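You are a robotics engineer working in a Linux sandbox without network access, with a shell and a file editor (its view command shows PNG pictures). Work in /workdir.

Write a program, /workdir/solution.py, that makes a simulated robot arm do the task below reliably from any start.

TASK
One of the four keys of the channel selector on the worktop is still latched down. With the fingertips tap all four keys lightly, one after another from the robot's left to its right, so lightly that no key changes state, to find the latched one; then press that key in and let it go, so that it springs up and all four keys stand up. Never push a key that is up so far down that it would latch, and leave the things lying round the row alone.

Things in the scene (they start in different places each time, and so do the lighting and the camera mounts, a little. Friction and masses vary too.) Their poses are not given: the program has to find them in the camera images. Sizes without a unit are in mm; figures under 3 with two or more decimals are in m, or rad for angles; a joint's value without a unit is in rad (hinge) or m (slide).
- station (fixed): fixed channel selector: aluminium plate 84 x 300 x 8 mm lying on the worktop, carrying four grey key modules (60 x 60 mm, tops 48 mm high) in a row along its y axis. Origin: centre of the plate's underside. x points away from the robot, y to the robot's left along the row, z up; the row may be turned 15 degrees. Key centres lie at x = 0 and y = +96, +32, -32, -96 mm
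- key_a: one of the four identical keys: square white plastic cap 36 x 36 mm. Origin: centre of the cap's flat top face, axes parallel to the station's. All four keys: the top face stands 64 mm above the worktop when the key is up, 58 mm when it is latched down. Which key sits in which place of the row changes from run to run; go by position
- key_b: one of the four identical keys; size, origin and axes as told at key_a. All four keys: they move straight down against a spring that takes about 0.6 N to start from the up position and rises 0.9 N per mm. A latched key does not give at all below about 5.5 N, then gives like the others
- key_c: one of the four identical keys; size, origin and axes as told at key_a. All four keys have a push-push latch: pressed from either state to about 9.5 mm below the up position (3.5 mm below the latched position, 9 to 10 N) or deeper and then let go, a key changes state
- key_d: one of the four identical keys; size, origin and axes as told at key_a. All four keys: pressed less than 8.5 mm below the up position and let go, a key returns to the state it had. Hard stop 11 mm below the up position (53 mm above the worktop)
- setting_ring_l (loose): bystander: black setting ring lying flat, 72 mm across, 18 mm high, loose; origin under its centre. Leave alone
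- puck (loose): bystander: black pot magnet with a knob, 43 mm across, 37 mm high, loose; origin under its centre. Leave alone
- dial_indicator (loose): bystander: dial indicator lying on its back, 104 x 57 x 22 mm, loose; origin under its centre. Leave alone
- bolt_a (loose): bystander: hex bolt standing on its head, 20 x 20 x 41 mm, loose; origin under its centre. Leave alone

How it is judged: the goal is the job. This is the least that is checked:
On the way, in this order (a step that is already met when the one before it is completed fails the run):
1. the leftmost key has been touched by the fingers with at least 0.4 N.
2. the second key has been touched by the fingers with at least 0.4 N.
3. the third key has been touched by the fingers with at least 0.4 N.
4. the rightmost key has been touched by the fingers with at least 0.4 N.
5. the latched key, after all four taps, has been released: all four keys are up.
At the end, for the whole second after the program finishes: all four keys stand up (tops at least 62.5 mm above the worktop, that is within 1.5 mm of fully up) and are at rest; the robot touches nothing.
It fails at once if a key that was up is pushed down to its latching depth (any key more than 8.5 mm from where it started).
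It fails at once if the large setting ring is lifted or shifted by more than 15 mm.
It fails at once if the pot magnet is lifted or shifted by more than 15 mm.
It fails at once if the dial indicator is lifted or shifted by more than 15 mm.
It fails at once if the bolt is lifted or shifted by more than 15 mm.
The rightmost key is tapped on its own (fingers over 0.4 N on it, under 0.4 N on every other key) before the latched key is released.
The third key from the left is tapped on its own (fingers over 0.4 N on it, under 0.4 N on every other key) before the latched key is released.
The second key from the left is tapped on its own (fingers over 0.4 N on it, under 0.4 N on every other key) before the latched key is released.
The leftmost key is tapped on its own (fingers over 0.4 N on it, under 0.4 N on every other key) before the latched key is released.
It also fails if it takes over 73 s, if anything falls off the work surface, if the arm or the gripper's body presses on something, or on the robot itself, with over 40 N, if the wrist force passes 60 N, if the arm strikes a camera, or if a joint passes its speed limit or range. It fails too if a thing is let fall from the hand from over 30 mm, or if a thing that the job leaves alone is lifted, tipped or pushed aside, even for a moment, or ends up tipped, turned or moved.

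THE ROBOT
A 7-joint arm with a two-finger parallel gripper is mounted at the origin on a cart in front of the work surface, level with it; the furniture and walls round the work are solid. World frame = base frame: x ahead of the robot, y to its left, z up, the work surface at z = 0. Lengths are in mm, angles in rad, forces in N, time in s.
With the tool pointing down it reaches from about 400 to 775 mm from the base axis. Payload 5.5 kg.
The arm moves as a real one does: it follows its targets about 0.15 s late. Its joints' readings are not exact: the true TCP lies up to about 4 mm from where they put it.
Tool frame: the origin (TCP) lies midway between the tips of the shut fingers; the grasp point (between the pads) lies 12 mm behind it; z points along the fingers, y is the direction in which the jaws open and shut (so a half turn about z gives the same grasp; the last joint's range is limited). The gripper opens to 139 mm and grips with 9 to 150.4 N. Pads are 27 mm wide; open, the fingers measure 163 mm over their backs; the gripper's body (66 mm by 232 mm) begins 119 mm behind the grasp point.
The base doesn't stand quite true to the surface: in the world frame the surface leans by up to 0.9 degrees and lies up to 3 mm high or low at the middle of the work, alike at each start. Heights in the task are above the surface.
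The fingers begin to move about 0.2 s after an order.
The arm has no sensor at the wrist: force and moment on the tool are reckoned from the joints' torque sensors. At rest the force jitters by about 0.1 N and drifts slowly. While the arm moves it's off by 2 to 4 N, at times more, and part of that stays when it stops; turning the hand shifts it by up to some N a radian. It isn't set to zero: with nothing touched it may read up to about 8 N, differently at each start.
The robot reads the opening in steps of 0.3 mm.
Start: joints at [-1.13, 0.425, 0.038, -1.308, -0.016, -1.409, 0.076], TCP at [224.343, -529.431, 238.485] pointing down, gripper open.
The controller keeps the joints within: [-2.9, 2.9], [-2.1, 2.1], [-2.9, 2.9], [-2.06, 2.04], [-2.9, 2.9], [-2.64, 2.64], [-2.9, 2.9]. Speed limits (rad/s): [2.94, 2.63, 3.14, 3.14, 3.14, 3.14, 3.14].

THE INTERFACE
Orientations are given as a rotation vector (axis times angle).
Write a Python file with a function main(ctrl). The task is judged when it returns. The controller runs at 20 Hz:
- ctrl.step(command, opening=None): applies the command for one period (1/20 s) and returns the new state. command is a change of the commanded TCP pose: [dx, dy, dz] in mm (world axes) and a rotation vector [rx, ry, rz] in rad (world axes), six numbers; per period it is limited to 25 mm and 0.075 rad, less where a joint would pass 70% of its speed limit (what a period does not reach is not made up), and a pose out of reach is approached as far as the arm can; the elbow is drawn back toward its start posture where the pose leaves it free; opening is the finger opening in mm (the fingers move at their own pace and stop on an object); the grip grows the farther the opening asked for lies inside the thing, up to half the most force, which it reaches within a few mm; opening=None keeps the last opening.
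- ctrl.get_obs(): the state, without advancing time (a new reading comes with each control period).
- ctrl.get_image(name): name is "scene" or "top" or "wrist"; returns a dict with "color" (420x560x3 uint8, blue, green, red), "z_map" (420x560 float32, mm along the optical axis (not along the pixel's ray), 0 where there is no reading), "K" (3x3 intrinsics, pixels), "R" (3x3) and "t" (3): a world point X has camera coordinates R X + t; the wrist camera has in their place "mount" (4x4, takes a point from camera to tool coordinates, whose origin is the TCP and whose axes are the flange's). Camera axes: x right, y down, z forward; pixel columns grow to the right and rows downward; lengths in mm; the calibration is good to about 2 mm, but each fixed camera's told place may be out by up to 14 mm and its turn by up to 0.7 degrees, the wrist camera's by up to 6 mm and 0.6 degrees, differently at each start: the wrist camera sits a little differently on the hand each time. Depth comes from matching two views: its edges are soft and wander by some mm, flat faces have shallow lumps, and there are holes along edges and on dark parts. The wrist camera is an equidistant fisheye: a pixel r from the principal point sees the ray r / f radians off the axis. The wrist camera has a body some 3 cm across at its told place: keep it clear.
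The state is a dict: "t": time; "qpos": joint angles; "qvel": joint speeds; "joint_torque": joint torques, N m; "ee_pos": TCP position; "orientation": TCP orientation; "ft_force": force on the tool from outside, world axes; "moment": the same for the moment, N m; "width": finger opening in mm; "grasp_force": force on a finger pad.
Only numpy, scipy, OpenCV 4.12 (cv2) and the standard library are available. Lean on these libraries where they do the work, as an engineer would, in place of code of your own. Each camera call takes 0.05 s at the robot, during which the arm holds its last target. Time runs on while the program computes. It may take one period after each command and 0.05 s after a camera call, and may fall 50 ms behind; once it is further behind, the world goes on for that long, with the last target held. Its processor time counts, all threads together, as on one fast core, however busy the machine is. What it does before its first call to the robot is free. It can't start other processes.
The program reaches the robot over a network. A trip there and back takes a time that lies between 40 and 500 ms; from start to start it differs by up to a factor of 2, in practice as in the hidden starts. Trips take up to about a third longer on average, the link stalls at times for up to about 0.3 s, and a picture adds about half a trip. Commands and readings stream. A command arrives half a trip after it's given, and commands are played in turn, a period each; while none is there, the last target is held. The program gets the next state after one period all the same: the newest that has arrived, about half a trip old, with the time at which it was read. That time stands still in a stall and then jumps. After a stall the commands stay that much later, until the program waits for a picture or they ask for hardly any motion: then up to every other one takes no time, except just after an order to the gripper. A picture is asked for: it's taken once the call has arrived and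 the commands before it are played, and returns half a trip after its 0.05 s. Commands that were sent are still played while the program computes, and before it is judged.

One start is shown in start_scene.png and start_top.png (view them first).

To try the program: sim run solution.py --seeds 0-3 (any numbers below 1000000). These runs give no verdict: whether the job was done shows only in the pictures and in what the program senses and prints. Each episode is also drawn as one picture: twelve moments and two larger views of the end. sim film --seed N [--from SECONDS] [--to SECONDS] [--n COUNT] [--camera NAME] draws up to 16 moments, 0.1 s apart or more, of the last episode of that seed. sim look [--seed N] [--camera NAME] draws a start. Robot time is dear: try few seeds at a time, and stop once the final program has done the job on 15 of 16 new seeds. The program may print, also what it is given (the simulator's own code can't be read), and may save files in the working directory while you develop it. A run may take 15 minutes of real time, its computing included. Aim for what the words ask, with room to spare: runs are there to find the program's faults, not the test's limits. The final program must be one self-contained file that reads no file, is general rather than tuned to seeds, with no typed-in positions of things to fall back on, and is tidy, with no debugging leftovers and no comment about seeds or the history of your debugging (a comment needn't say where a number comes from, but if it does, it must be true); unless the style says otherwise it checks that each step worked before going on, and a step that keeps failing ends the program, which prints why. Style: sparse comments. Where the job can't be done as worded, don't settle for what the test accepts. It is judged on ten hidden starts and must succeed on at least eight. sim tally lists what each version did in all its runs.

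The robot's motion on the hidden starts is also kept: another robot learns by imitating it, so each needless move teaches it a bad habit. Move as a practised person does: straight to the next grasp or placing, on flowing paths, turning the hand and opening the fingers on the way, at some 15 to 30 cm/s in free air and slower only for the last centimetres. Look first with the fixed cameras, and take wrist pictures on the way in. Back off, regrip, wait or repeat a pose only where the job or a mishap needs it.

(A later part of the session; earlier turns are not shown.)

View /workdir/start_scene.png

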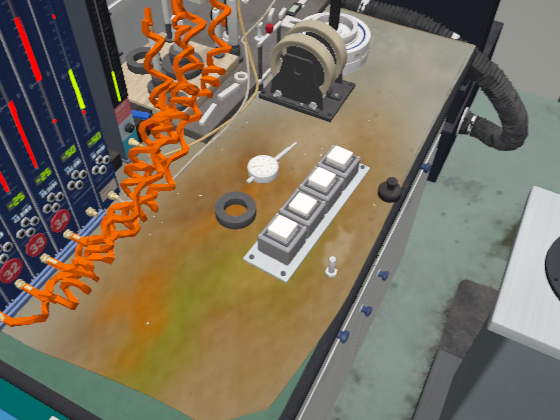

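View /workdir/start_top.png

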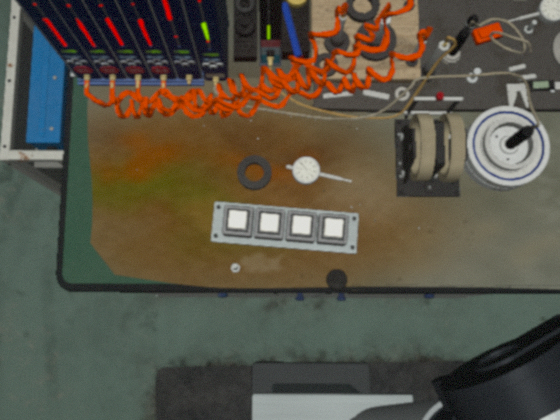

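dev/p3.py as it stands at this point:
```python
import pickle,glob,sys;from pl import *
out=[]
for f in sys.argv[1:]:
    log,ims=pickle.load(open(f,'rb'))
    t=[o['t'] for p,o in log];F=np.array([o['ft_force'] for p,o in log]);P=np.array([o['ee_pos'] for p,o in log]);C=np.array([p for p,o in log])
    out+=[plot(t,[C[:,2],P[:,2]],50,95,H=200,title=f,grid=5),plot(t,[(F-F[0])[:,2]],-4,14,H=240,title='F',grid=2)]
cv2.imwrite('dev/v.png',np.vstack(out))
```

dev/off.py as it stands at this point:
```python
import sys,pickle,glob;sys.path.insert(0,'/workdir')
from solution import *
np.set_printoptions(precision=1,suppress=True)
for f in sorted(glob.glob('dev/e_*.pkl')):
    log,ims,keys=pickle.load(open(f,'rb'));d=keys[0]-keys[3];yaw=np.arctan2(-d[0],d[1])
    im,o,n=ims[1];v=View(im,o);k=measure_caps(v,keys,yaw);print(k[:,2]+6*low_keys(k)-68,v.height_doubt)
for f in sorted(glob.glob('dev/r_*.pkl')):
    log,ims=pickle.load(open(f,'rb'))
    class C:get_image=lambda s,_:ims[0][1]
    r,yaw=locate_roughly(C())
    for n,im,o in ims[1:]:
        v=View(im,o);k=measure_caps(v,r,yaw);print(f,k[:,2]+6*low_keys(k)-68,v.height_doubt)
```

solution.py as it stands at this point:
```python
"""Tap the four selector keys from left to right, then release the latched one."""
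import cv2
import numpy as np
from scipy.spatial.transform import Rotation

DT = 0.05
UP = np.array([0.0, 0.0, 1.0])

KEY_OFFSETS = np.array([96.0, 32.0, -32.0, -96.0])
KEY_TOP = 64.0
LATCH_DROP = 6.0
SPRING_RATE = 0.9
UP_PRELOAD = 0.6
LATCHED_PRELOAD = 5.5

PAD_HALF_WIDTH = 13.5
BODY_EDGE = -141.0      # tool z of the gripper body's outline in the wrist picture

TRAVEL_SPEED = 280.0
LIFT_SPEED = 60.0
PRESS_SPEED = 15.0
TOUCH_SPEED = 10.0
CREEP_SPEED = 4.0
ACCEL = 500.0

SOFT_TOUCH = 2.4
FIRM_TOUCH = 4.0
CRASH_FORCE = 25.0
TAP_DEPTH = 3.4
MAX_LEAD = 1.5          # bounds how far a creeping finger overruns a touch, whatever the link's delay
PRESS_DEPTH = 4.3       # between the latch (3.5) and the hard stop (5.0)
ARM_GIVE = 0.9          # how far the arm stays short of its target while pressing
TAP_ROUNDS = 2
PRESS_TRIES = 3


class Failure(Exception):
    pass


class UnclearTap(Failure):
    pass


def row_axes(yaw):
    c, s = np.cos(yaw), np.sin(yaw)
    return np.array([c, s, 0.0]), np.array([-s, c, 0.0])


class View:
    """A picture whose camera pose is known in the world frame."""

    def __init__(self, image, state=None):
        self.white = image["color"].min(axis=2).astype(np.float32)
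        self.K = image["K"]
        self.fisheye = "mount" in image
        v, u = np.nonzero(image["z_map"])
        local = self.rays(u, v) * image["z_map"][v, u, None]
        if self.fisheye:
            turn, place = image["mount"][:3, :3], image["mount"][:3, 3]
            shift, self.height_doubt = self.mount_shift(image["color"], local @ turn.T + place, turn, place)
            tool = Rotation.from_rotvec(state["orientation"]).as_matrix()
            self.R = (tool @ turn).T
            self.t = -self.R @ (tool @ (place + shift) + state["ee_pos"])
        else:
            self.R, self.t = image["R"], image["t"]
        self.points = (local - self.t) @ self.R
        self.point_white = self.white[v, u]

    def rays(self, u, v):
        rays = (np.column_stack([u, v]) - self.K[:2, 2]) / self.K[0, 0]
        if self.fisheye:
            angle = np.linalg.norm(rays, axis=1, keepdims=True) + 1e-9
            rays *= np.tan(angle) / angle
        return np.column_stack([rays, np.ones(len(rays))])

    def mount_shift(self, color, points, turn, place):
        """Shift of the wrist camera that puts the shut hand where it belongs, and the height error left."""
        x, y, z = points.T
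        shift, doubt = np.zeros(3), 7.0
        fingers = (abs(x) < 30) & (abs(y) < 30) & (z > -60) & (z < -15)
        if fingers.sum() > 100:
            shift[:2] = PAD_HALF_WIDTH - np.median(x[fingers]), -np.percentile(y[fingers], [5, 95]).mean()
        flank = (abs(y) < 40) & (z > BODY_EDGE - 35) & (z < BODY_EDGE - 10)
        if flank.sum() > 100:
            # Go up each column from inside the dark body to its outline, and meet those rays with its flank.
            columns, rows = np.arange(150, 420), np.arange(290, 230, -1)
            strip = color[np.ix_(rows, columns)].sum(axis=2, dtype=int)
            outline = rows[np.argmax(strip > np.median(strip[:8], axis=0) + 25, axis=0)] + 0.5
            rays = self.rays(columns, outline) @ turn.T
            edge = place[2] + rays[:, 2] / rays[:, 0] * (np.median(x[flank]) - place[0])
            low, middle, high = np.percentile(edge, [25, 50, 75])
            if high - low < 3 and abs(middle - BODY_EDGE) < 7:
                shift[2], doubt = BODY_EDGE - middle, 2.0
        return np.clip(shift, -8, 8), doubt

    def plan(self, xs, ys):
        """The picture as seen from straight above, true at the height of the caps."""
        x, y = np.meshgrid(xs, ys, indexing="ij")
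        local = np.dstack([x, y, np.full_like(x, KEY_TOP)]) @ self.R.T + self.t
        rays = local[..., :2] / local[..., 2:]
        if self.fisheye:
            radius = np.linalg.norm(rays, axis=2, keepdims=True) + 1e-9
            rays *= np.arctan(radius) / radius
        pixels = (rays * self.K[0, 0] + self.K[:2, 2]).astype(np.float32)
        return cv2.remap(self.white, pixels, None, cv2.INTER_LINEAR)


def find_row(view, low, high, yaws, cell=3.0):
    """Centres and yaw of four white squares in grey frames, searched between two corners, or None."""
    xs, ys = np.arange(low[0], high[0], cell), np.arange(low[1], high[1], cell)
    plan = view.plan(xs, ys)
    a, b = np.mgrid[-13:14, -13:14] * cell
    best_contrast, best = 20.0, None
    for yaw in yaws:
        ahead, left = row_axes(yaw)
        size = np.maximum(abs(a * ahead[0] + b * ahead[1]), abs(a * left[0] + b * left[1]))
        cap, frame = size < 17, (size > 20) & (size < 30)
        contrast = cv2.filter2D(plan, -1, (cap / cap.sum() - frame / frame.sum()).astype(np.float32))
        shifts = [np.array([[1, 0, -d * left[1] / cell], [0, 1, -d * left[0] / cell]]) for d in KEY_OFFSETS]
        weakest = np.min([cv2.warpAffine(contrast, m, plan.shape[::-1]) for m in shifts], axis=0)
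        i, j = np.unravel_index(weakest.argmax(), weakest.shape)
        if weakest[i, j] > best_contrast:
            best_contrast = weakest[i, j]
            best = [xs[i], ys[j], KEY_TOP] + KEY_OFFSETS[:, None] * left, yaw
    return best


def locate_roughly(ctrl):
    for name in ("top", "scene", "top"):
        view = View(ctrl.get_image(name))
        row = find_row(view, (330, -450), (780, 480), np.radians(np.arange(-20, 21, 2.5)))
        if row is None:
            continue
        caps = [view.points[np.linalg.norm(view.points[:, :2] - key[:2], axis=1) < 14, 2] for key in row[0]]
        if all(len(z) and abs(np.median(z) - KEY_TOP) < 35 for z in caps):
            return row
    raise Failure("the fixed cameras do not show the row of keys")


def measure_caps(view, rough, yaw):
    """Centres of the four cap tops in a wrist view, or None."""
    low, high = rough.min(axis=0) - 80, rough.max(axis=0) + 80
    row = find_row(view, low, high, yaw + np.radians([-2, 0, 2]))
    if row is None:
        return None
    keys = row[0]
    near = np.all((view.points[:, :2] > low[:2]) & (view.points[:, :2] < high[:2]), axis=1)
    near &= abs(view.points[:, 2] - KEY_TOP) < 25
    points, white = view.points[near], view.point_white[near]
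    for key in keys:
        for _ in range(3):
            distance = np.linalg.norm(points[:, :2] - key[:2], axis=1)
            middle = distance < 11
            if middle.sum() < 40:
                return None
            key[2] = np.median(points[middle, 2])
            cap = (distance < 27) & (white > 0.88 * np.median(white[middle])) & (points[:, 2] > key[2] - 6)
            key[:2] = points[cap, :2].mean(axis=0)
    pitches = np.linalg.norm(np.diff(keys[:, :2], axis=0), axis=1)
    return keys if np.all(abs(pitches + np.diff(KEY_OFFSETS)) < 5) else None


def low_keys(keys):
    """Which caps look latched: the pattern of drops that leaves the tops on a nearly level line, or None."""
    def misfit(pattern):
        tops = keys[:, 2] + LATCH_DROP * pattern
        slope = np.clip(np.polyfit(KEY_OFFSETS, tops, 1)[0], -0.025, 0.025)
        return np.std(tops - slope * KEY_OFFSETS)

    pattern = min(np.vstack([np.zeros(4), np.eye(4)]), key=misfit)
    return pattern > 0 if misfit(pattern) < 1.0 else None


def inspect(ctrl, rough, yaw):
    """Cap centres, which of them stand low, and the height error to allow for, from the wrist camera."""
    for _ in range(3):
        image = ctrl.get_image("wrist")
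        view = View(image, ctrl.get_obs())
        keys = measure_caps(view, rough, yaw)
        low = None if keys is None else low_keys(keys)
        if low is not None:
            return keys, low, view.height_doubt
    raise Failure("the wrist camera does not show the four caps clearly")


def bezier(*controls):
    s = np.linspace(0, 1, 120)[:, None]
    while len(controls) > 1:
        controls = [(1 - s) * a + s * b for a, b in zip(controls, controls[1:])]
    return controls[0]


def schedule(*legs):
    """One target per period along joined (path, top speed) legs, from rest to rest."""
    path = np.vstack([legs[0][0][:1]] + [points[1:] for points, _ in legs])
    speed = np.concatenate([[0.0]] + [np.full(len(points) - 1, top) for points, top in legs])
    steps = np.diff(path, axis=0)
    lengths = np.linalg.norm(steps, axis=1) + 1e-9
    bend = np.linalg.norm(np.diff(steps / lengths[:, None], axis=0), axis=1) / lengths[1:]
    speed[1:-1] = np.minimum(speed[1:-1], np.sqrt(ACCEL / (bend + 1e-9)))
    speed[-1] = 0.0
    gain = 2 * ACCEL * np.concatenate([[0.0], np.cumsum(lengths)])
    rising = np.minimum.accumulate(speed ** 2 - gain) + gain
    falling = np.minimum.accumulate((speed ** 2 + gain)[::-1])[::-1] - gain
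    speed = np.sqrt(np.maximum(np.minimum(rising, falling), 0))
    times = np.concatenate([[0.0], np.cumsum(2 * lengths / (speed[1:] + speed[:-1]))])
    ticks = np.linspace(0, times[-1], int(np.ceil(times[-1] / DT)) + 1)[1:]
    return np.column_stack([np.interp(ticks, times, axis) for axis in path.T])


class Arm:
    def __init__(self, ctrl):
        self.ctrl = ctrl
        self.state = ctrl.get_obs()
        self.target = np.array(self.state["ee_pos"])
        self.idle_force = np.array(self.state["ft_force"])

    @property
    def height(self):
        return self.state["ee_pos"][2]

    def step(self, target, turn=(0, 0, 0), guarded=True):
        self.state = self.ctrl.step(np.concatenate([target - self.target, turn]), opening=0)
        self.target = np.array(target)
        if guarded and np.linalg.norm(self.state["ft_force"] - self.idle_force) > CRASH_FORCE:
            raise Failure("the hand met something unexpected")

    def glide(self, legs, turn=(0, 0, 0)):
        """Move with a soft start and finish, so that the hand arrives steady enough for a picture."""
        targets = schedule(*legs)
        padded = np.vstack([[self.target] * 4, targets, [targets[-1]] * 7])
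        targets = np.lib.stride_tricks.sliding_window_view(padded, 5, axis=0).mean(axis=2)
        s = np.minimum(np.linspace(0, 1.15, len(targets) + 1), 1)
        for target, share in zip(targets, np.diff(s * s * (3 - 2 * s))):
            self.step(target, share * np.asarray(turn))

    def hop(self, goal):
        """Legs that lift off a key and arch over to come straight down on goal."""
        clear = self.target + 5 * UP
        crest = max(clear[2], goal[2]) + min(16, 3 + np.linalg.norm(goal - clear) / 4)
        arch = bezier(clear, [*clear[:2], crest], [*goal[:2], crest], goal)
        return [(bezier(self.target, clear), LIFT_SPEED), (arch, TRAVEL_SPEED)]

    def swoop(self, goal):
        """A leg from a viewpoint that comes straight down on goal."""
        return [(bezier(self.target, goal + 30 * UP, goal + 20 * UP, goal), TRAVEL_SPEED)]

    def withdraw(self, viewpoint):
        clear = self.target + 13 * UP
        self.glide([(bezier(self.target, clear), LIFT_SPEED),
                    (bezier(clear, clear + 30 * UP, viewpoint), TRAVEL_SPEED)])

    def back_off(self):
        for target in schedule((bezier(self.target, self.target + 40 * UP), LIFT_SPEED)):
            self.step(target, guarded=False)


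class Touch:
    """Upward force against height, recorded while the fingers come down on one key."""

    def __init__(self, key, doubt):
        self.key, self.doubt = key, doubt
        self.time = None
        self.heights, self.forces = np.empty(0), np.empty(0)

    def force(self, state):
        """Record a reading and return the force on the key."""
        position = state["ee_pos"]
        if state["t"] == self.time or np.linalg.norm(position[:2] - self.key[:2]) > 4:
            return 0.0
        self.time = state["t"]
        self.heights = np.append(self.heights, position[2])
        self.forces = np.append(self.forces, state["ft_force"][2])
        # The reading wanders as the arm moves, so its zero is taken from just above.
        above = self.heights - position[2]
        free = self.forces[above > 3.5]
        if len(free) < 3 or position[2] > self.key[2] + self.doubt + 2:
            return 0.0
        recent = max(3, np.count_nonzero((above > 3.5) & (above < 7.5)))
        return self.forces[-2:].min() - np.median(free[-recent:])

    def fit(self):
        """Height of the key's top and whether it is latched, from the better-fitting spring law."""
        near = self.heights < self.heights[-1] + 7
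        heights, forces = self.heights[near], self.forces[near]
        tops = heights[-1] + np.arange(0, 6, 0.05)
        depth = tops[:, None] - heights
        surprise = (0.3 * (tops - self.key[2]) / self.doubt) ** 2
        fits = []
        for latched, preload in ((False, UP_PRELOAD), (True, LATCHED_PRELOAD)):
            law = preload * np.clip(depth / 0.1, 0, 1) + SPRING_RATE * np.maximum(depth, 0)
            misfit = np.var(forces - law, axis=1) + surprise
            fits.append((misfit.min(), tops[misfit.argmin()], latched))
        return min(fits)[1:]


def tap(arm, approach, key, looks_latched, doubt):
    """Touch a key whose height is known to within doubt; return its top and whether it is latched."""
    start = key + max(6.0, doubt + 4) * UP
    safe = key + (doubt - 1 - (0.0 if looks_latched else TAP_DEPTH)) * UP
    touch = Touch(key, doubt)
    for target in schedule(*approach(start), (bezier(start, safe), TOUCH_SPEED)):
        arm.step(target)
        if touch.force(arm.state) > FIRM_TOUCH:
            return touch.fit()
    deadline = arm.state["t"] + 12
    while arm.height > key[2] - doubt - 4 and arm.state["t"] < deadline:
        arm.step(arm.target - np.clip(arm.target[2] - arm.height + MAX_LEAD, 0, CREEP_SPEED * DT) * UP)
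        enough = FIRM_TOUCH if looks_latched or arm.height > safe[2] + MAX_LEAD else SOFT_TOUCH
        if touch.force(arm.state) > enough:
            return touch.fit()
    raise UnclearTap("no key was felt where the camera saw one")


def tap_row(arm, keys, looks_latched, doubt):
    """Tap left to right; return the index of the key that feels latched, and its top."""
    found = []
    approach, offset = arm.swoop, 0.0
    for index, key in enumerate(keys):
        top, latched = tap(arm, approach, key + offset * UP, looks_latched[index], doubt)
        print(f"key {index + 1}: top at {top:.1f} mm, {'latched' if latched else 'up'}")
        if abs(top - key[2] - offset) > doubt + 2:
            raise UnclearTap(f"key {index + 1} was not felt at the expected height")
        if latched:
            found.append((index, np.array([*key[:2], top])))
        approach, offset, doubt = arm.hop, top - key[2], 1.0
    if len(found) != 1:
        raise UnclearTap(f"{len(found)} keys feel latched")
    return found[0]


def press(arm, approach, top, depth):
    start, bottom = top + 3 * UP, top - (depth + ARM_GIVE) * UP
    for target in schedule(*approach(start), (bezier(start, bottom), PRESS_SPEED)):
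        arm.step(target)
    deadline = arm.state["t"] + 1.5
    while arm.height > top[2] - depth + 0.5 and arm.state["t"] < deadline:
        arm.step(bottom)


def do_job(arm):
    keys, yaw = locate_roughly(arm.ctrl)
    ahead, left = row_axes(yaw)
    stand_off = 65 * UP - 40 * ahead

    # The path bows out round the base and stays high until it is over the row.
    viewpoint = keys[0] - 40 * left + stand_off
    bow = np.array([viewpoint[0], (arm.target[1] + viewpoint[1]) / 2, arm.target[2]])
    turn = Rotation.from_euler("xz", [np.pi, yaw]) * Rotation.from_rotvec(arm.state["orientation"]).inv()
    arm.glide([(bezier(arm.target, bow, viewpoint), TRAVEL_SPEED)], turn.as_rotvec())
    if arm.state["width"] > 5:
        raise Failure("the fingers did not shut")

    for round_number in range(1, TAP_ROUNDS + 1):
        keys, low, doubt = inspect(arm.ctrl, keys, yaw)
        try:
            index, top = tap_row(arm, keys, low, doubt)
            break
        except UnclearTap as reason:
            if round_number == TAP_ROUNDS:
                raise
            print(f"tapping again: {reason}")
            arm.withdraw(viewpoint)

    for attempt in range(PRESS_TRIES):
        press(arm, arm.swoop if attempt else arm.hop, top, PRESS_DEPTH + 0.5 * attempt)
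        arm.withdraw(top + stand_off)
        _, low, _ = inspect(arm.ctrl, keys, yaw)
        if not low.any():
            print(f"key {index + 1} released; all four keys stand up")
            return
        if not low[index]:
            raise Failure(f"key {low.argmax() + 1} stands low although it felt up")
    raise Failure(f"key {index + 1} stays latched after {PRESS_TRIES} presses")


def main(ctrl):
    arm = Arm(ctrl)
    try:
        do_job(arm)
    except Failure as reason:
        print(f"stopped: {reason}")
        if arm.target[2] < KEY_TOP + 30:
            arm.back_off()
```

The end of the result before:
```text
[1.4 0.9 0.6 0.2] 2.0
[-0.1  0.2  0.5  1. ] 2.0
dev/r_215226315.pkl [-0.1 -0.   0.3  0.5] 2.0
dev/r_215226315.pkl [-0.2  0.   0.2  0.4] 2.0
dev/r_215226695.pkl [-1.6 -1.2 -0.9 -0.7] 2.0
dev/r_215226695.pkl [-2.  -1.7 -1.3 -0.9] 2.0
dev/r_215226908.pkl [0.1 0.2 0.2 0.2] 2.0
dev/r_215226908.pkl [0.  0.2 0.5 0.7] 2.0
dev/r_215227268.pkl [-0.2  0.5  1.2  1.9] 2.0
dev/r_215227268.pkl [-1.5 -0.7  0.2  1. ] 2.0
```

```bash
cd /workdir; mv dev/r_*.pkl dev/old; cat solution.py dev/tail.py > dev/logged.py; sim run dev/logged.py --seeds 9-12; python3 dev/p3.py dev/r_*.pkl
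```

View /workdir/dev/v.png

```text
seed 9: ran (20.27 s, 0.17 s of it while the program computed)
  peaks (forces smoothed over 0.04 s; joint_speed as a share of its limit): {'wrist_N': 10.74, 'joint_speed': 0.16}
  printed:
    seen [[531.5, 196.6, 70.3], [541.1, 134.3, 70.8], [550.9, 71.6, 65.6], [560.1, 8.9, 72.3]] [False False  True False] 7.0
    key 1: top at 67.8 mm, up
    key 2: top at 68.2 mm, up
    key 3: top at 62.4 mm, latched
    key 4: top at 69.2 mm, up
    seen [[529.8, 193.8, 62.8], [539.9, 131.5, 63.7], [549.5, 68.9, 64.2], [558.7, 6.4, 65.1]] [False False False False] 2.0
    key 3 released; all four keys stand up
    /workdir/dev/r_215374034.pkl
seed 10: ran (19.16 s, 0.24 s of it while the program computed)
  peaks (forces smoothed over 0.04 s; joint_speed as a share of its limit): {'wrist_N': 10.15, 'joint_speed': 0.16}
  printed:
    seen [[566.4, 185.6, 68.0], [556.5, 122.9, 67.8], [545.9, 60.0, 67.6], [536.3, -3.3, 61.4]] [False False False  True] 2.0
    key 1: top at 69.2 mm, up
    key 2: top at 67.9 mm, up
    key 3: top at 68.4 mm, up
    key 4: top at 62.5 mm, latched
    seen [[563.3, 183.9, 68.0], [553.2, 120.5, 68.2], [543.2, 57.8, 68.2], [533.4, -5.5, 68.1]] [False False False False] 2.0
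    key 4 released; all four keys stand up
    /workdir/dev/r_215373004.pkl
seed 11: ran (19.16 s, 0.16 s of it while the program computed)
  peaks (forces smoothed over 0.04 s; joint_speed as a share of its limit): {'wrist_N': 9.56, 'joint_speed': 0.17}
  printed:
    seen [[514.2, 225.8, 61.0], [500.1, 163.7, 67.6], [485.9, 102.1, 68.3], [471.8, 40.1, 68.6]] [ True False False False] 2.0
    key 1: top at 61.3 mm, latched
    key 2: top at 67.5 mm, up
    key 3: top at 67.6 mm, up
    key 4: top at 67.8 mm, up
    seen [[515.0, 224.7, 67.9], [500.8, 162.7, 68.6], [486.6, 100.5, 69.2], [472.4, 39.3, 69.8]] [False False False False] 2.0
    key 1 released; all four keys stand up
    /workdir/dev/r_215375003.pkl
seed 12: ran (18.07 s, 0.11 s of it while the program computed)
  peaks (forces smoothed over 0.04 s; joint_speed as a share of its limit): {'wrist_N': 9.64, 'joint_speed': 0.17}
  printed:
    seen [[515.9, 290.6, 66.5], [506.3, 227.4, 60.4], [497.1, 164.6, 66.1], [487.5, 101.2, 65.9]] [False  True False False] 2.0
    key 1: top at 67.3 mm, up
    key 2: top at 61.2 mm, latched
    key 3: top at 67.9 mm, up
    key 4: top at 67.6 mm, up
    seen [[515.5, 289.4, 66.8], [506.1, 226.2, 66.8], [496.2, 163.1, 66.5], [486.9, 99.5, 66.3]] [False False False False] 2.0
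    key 2 released; all four keys stand up
    /workdir/dev/r_215370160.pkl
seed 9 drawn, picture: /workdir/pics/film_16_9.png
seed 10 drawn, picture: /workdir/pics/film_16_10.png
seed 11 drawn, picture: /workdir/pics/film_16_11.png
seed 12 drawn, picture: /workdir/pics/film_16_12.png
4 run
```

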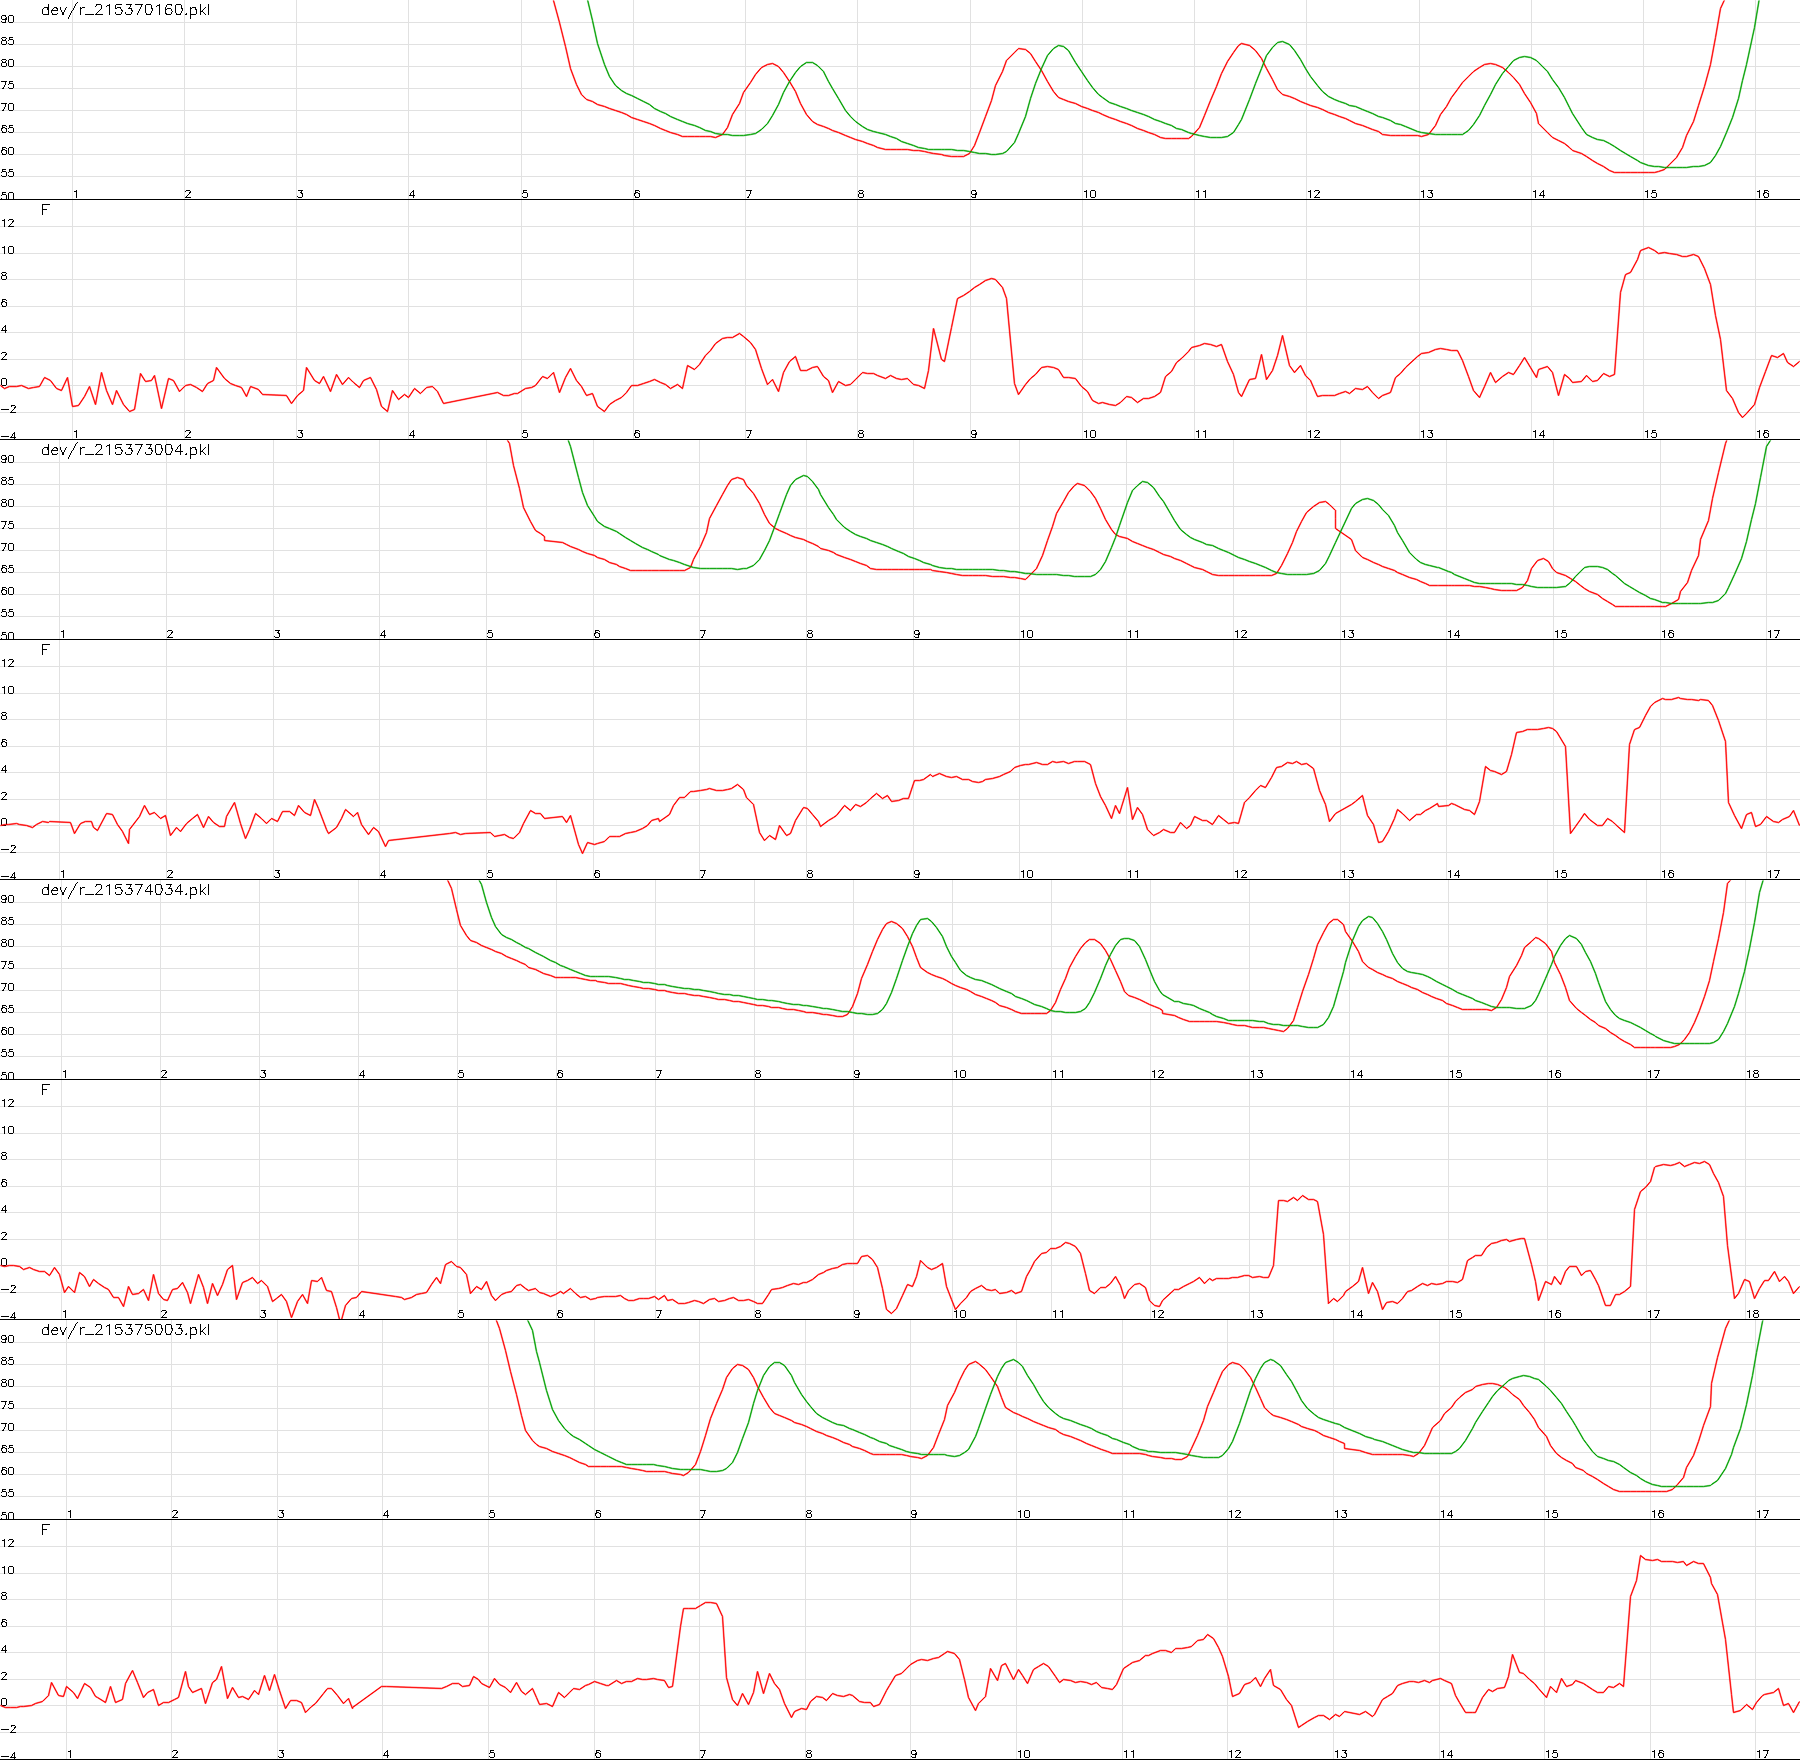

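```bash
cd /workdir; cat > dev/c2.py <<'E'
import sys,pickle,glob,numpy as np,cv2
np.set_printoptions(linewidth=200)
out=[]
for f in ['dev/r_215374034.pkl','dev/old/r_215226315.pkl','dev/r_215373004.pkl']:
    log,ims=pickle.load(open(f,'rb'))
    for n,im,o in ims[1:]:
        c=im['color'][215:300];out.append(cv2.resize((255*(c/255.)**.6).astype('u1'),None,fx=3,fy=2,interpolation=0))
        for u in (170,260,400):print(im['color'][244:280,u].astype(int).sum(1))
cv2.imwrite('dev/w.png',np.vstack(out))
E
python3 dev/c2.py
```

View /workdir/dev/w.png

```text
[313 317 322 325 333 336 326 219 144 129 126 129 127 128 131 137 127 124 121 122 119 117 119 119 117 119 116 115 115 116 114 114 114 114 111 112]
[339 342 354 360 360 359 359 359 347 228 163 152 151 147 147 144 140 141 139 138 137 134 134 131 130 129 127 126 124 123 123 122 120 119 118 117]
[360 360 359 359 359 353 304 192 152 148 144 140 140 137 137 134 135 134 130 129 129 127 126 125 124 120 121 122 117 119 117 115 116 114 115 113]
[310 311 317 321 326 384 541 369 190 142 138 137 137 136 137 146 133 130 126 127 124 126 122 123 121 118 120 118 117 115 116 116 114 115 113 114]
[325 326 347 356 357 356 356 356 343 221 155 143 141 142 139 139 137 133 132 133 131 128 128 128 124 126 125 122 122 119 120 118 119 115 117 114]
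[358 356 355 354 353 348 299 184 141 135 134 133 131 130 130 127 127 126 126 124 121 122 124 119 121 118 117 115 115 115 116 117 114 112 109 112]
[73 71 67 69 70 67 71 68 73 71 69 71 69 71 68 73 70 73 70 69 70 70 70 72 71 72 74 70 68 70 68 74 72 70 71 69]
[70 72 71 72 71 70 69 70 72 72 72 71 74 69 71 70 71 70 71 72 70 70 69 74 69 68 72 69 73 69 70 71 71 67 70 71]
[70 73 69 69 68 70 69 70 71 71 69 70 71 69 71 72 69 68 69 72 71 69 72 72 70 71 69 68 73 73 70 71 71 71 69 70]
[67 70 71 72 71 73 70 69 70 71 67 70 69 72 72 70 70 71 71 71 70 73 72 72 68 69 70 70 70 71 70 71 70 72 69 70]
[73 67 70 70 70 72 71 69 72 70 70 71 68 70 70 71 69 72 70 69 70 73 71 73 70 66 71 68 70 66 70 70 67 68 70 72]
[70 73 68 70 73 72 68 68 70 72 69 73 68 70 72 71 70 70 68 71 72 72 68 72 69 72 70 69 68 71 73 67 70 69 70 71]
[328 326 326 324 323 321 321 322 323 314 254 122  90  88  89  90  89  88  89  87  89  90  88  89  90  91  91  87  88  90  90  92  88  91  86  89]
[343 342 342 339 333 323 312 311 309 308 308 296 171  96  87  88  90  90  89  93 106  93  93  89  87  90  88  90  90  88  91  88  89  90  88  89]
[217 220 234 302 310 308 309 305 261 162  96  90  90  90  88  92 105  91  93  90  90  89  88  88  89  90  91  89  90  92  91  89  90  88  91  91]
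[316 318 319 323 325 347 428 694 741 736 480 168  87  85  86  88  88  89  86  88  87  90  87  86  86  87  85  86  88  88  87  87  86  89  86  88]
[114  71  79  96 119 210 290 302 305 302 303 290 166  96  86  88  89  86  87  91 101  89  87  86  87  88  84  86  86  85  86  86  86  86  87  86]
[396 392 365 310 303 303 302 298 254 159  94  89  90  89  86  89 102  91  88  87  87  85  87  87  88  87  89  87  86  87  87  88  87  86  89  85]
```

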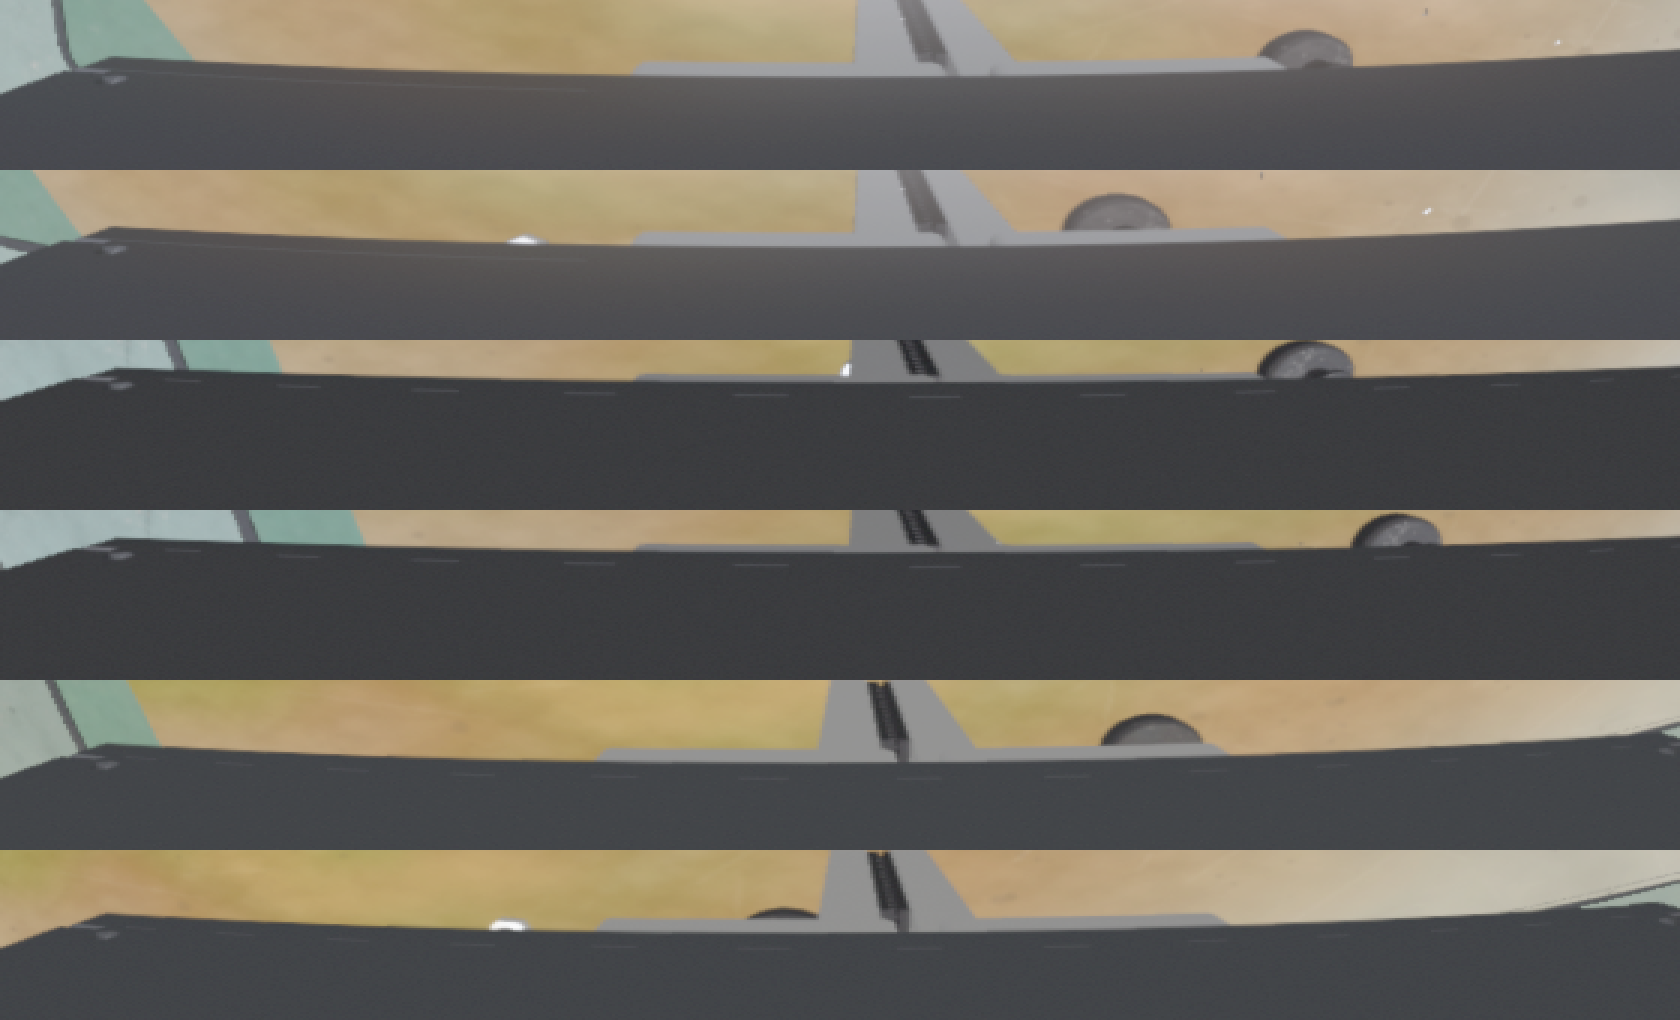

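```bash
cd /workdir; python3 - <<'E'
s=open('/workdir/solution.py').read()
a=s.index('            columns, rows = np.arange(150');b=s.index('        return np.clip(shift')
s=s[:a]+'''            columns, rows = np.arange(120, 480), np.arange(290, 205, -1)
            strip = color[np.ix_(rows, columns)].sum(axis=2, dtype=int)
            outline = rows[1 + np.argmax(strip[2:] > 1.35 * strip[:-2] + 15, axis=0)] - 0.5
            rays = self.rays(columns, outline) @ turn.T
            edge = place[2] + rays[:, 2] / rays[:, 0] * (np.median(x[flank]) - place[0])
            middle = np.median(edge)
            if np.mean(abs(edge - middle) < 1.5) > 0.75 and abs(middle - BODY_EDGE) < 7:
                shift[2], doubt = BODY_EDGE - middle, 2.0
'''+s[b:]
open('/workdir/solution.py','w').write(s)
open('/workdir/dev/dbg.py','w').write(s.replace("            middle = np.median(edge)\n","            middle = np.median(edge);print('%.2f %.2f'%(middle,np.mean(abs(edge-middle)<1.5)),end=' ')\n"))
E
sed -i "s/from solution/from dbg/; s#sorted(glob.glob('dev/r_\*.pkl'))#sorted(glob.glob('dev/r_*.pkl')+glob.glob('dev/old/r_*.pkl'))#" dev/off.py; python3 dev/off.py
```

```text
-142.27 0.96 [1.5 1.  0.8 0.3] 2.0
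-141.38 0.99 [0.7 1.1 1.3 1.9] 2.0
-136.30 0.93 dev/old/r_215150451.pkl [-1.3 -1.2 -1.3 -1.2] 2.0
-136.29 0.97 dev/old/r_215150451.pkl [2.5 2.6 2.6 3. ] 2.0
-143.18 1.00 dev/old/r_215151235.pkl [-1.4 -1.3 -1.1 -0.9] 2.0
-143.32 1.00 dev/old/r_215151235.pkl [2.2 2.4 2.4 2.8] 2.0
-138.86 0.96 dev/old/r_215151355.pkl [-2.3 -1.8 -1.3 -1. ] 2.0
-138.92 0.91 dev/old/r_215151355.pkl [0.5 1.1 1.7 2.3] 2.0
-138.09 0.94 dev/old/r_215226315.pkl [0.6 0.6 1.  1.1] 2.0
-138.13 0.96 dev/old/r_215226315.pkl [0.4 0.7 0.8 1.1] 2.0
-141.93 1.00 dev/old/r_215226695.pkl [-1.4 -1.1 -0.8 -0.6] 2.0
-141.93 1.00 dev/old/r_215226695.pkl [-1.9 -1.6 -1.1 -0.8] 2.0
-144.84 1.00 dev/old/r_215226908.pkl [0.3 0.3 0.4 0.4] 2.0
-144.84 1.00 dev/old/r_215226908.pkl [0.2 0.3 0.7 0.9] 2.0
-141.81 0.80 dev/old/r_215227268.pkl [-0.2  0.5  1.2  1.9] 2.0
-141.84 0.93 dev/old/r_215227268.pkl [-1.5 -0.6  0.2  1. ] 2.0
-143.69 0.98 dev/r_215370160.pkl [-1.2 -1.4 -1.6 -1.8] 2.0
-143.71 1.00 dev/r_215370160.pkl [-1.1 -1.1 -1.3 -1.6] 2.0
-137.07 0.99 dev/r_215373004.pkl [ 0.1 -0.1 -0.3 -0.5] 2.0
-137.09 0.99 dev/r_215373004.pkl [0.2 0.3 0.3 0.2] 2.0
-141.78 0.94 dev/r_215374034.pkl [1.5 2.  2.8 3.6] 2.0
-142.00 1.00 dev/r_215374034.pkl [0.7 1.6 2.1 3. ] 2.0
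-137.92 1.00 dev/r_215375003.pkl [-0.8 -0.2  0.5  0.9] 2.0
-137.88 0.96 dev/r_215375003.pkl [0.2 0.9 1.4 2.1] 2.0
```

```bash
cd /workdir; sim run solution.py --seeds 100-107 | grep -v drawn
```

```text
seed 100: ran (19.37 s, 0.06 s of it while the program computed)
  peaks (forces smoothed over 0.04 s; joint_speed as a share of its limit): {'wrist_N': 9.72, 'joint_speed': 0.16}
  printed:
    key 1: top at 61.9 mm, latched
    key 2: top at 68.6 mm, up
    key 3: top at 68.0 mm, up
    key 4: top at 68.2 mm, up
    key 1 released; all four keys stand up
seed 101: ran (18.85 s, 0.12 s of it while the program computed)
  peaks (forces smoothed over 0.04 s; joint_speed as a share of its limit): {'wrist_N': 9.86, 'joint_speed': 0.16}
  printed:
    key 1: top at 67.9 mm, up
    key 2: top at 62.1 mm, latched
    key 3: top at 67.8 mm, up
    key 4: top at 69.0 mm, up
    key 2 released; all four keys stand up
seed 102: ran (19.42 s, 0.17 s of it while the program computed)
  peaks (forces smoothed over 0.04 s; joint_speed as a share of its limit): {'wrist_N': 9.63, 'joint_speed': 0.17}
  printed:
    key 1: top at 61.2 mm, latched
    key 2: top at 67.5 mm, up
    key 3: top at 68.5 mm, up
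    key 4: top at 68.4 mm, up
    key 1 released; all four keys stand up
seed 103: ran (19.57 s, 0.07 s of it while the program computed)
  peaks (forces smoothed over 0.04 s; joint_speed as a share of its limit): {'wrist_N': 10.57, 'joint_speed': 0.17}
  printed:
    key 1: top at 67.4 mm, up
    key 2: top at 67.7 mm, up
    key 3: top at 62.0 mm, latched
    key 4: top at 68.5 mm, up
    key 3 released; all four keys stand up
seed 104: ran (19.13 s)
  peaks (forces smoothed over 0.04 s; joint_speed as a share of its limit): {'wrist_N': 9.66, 'joint_speed': 0.17}
  printed:
    key 1: top at 68.8 mm, up
    key 2: top at 61.9 mm, latched
    key 3: top at 68.2 mm, up
    key 4: top at 68.5 mm, up
    key 2 released; all four keys stand up
seed 105: ran (18.42 s)
  peaks (forces smoothed over 0.04 s; joint_speed as a share of its limit): {'wrist_N': 9.79, 'joint_speed': 0.16}
  printed:
    key 1: top at 66.8 mm, up
    key 2: top at 61.5 mm, latched
    key 3: top at 68.1 mm, up
    key 4: top at 68.3 mm, up
    key 2 released; all four keys stand up
seed 106: ran (18.43 s, 0.17 s of it while the program computed)
  peaks (forces smoothed over 0.04 s; joint_speed as a share of its limit): {'wrist_N': 9.72, 'joint_speed': 0.16}
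  printed:
    key 1: top at 62.1 mm, latched
    key 2: top at 68.2 mm, up
    key 3: top at 68.3 mm, up
    key 4: top at 69.2 mm, up
    key 1 released; all four keys stand up
seed 107: ran (18.78 s, 0.12 s of it while the program computed)
  peaks (forces smoothed over 0.04 s; joint_speed as a share of its limit): {'wrist_N': 10.22, 'joint_speed': 0.17}
  printed:
    key 1: top at 67.4 mm, up
    key 2: top at 67.5 mm, up
    key 3: top at 68.9 mm, up
    key 4: top at 62.5 mm, latched
    key 4 released; all four keys stand up
8 run
```

```bash
cd /workdir; sim run solution.py --seeds 108-115 | grep -v drawn; ls pics | tail -30; sim tally
```

```bash
cd /workdir; cp $(ls pics/film_*_103.png) dev/a.png; sim film --seed 100 --from 5 --to 19 --n 16 --camera scene
```

View /workdir/dev/a.png

```text
seed 108: ran (18.53 s, 0.06 s of it while the program computed)
  peaks (forces smoothed over 0.04 s; joint_speed as a share of its limit): {'wrist_N': 9.99, 'joint_speed': 0.16}
  printed:
    key 1: top at 68.3 mm, up
    key 2: top at 68.4 mm, up
    key 3: top at 62.3 mm, latched
    key 4: top at 69.1 mm, up
    key 3 released; all four keys stand up
seed 109: ran (18.81 s, 0.06 s of it while the program computed)
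  peaks (forces smoothed over 0.04 s; joint_speed as a share of its limit): {'wrist_N': 9.73, 'joint_speed': 0.17}
  printed:
    key 1: top at 67.6 mm, up
    key 2: top at 61.5 mm, latched
    key 3: top at 68.4 mm, up
    key 4: top at 69.4 mm, up
    key 2 released; all four keys stand up
seed 110: ran (20.12 s, 0.12 s of it while the program computed)
  peaks (forces smoothed over 0.04 s; joint_speed as a share of its limit): {'wrist_N': 9.7, 'joint_speed': 0.17}
  printed:
    key 1: top at 61.7 mm, latched
    key 2: top at 67.4 mm, up
    key 3: top at 68.5 mm, up
    key 4: top at 68.8 mm, up
    key 1 released; all four keys stand up
seed 111: ran (17.61 s, 0.05 s of it while the program computed)
  peaks (forces smoothed over 0.04 s; joint_speed as a share of its limit): {'wrist_N': 10.5, 'joint_speed': 0.18}
  printed:
    key 1: top at 67.7 mm, up
    key 2: top at 68.0 mm, up
    key 3: top at 68.3 mm, up
    key 4: top at 62.3 mm, latched
    key 4 released; all four keys stand up
seed 112: ran (17.87 s, 0.17 s of it while the program computed)
  peaks (forces smoothed over 0.04 s; joint_speed as a share of its limit): {'wrist_N': 9.86, 'joint_speed': 0.17}
  printed:
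    key 1: top at 67.4 mm, up
    key 2: top at 67.4 mm, up
    key 3: top at 61.3 mm, latched
    key 4: top at 67.5 mm, up
    key 3 released; all four keys stand up
seed 113: ran (18.16 s)
  peaks (forces smoothed over 0.04 s; joint_speed as a share of its limit): {'wrist_N': 9.86, 'joint_speed': 0.18}
  printed:
    key 1: top at 61.2 mm, latched
    key 2: top at 67.7 mm, up
    key 3: top at 67.9 mm, up
    key 4: top at 69.0 mm, up
    key 1 released; all four keys stand up
seed 114: ran (17.87 s)
  peaks (forces smoothed over 0.04 s; joint_speed as a share of its limit): {'wrist_N': 9.98, 'joint_speed': 0.17}
  printed:
    key 1: top at 68.1 mm, up
    key 2: top at 62.0 mm, latched
    key 3: top at 68.3 mm, up
    key 4: top at 68.8 mm, up
    key 2 released; all four keys stand up
seed 115: ran (17.2 s)
  peaks (forces smoothed over 0.04 s; joint_speed as a share of its limit): {'wrist_N': 10.1, 'joint_speed': 0.17}
  printed:
    key 1: top at 67.9 mm, up
    key 2: top at 67.8 mm, up
    key 3: top at 62.1 mm, latched
    key 4: top at 68.8 mm, up
    key 3 released; all four keys stand up
8 run
film_16_10.png
film_16_11.png
film_16_12.png
film_16_9.png
film_24_100.png
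film_24_101.png
film_24_102.png
film_24_103.png
film_24_104.png
film_24_105.png
film_24_106.png
film_24_107.png
film_32_108.png
film_32_109.png
film_32_110.png
film_32_111.png
film_32_112.png
film_32_113.png
film_32_114.png
film_32_115.png
film_3_0.png
film_3_1.png
film_3_2.png
film_5_0.png
film_5_1.png
film_8_2.png
film_8_3.png
film_8_4.png
look_1.png
part_0_4.png
version 1, dev/grab.py: 3 runs, on seeds 0-2; peak wrist force 0 N, highest fall 0 mm, largest shift of a thing to be left alone 0 mm
version 2, dev/exp1.py: 2 runs, on seeds 0-1; peak wrist force 7 N, highest fall 0 mm, largest shift of a thing to be left alone 0 mm
version 3, dev/logged.py: 3 runs, on seeds 2-4; peak wrist force 10 N, highest fall 0 mm, largest shift of a thing to be left alone 0 mm
version 4, dev/logged.py: 4 runs, on seeds 5-8; peak wrist force 10 N, highest fall 0 mm, largest shift of a thing to be left alone 0 mm
version 5, dev/logged.py: 4 runs, on seeds 9-12; peak wrist force 11 N, highest fall 0 mm, largest shift of a thing to be left alone 0 mm
version 6, solution.py as it stands: 16 runs, on seeds 100-115; peak wrist force 11 N, highest fall 0 mm, largest shift of a thing to be left alone 0 mm
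```

```text
picture: /workdir/pics/part_1_100.png
```

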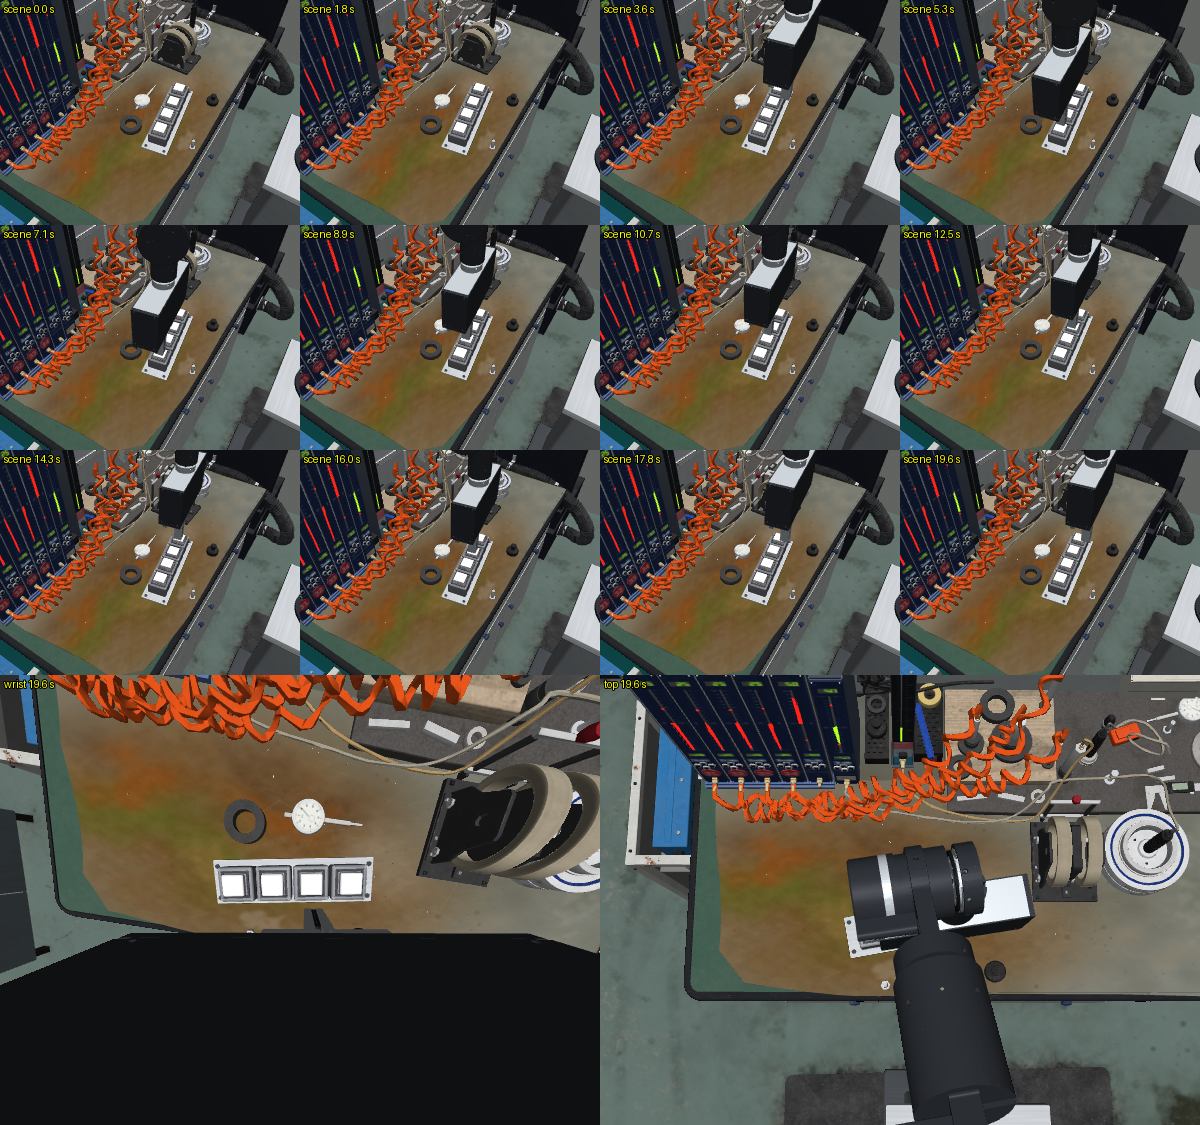

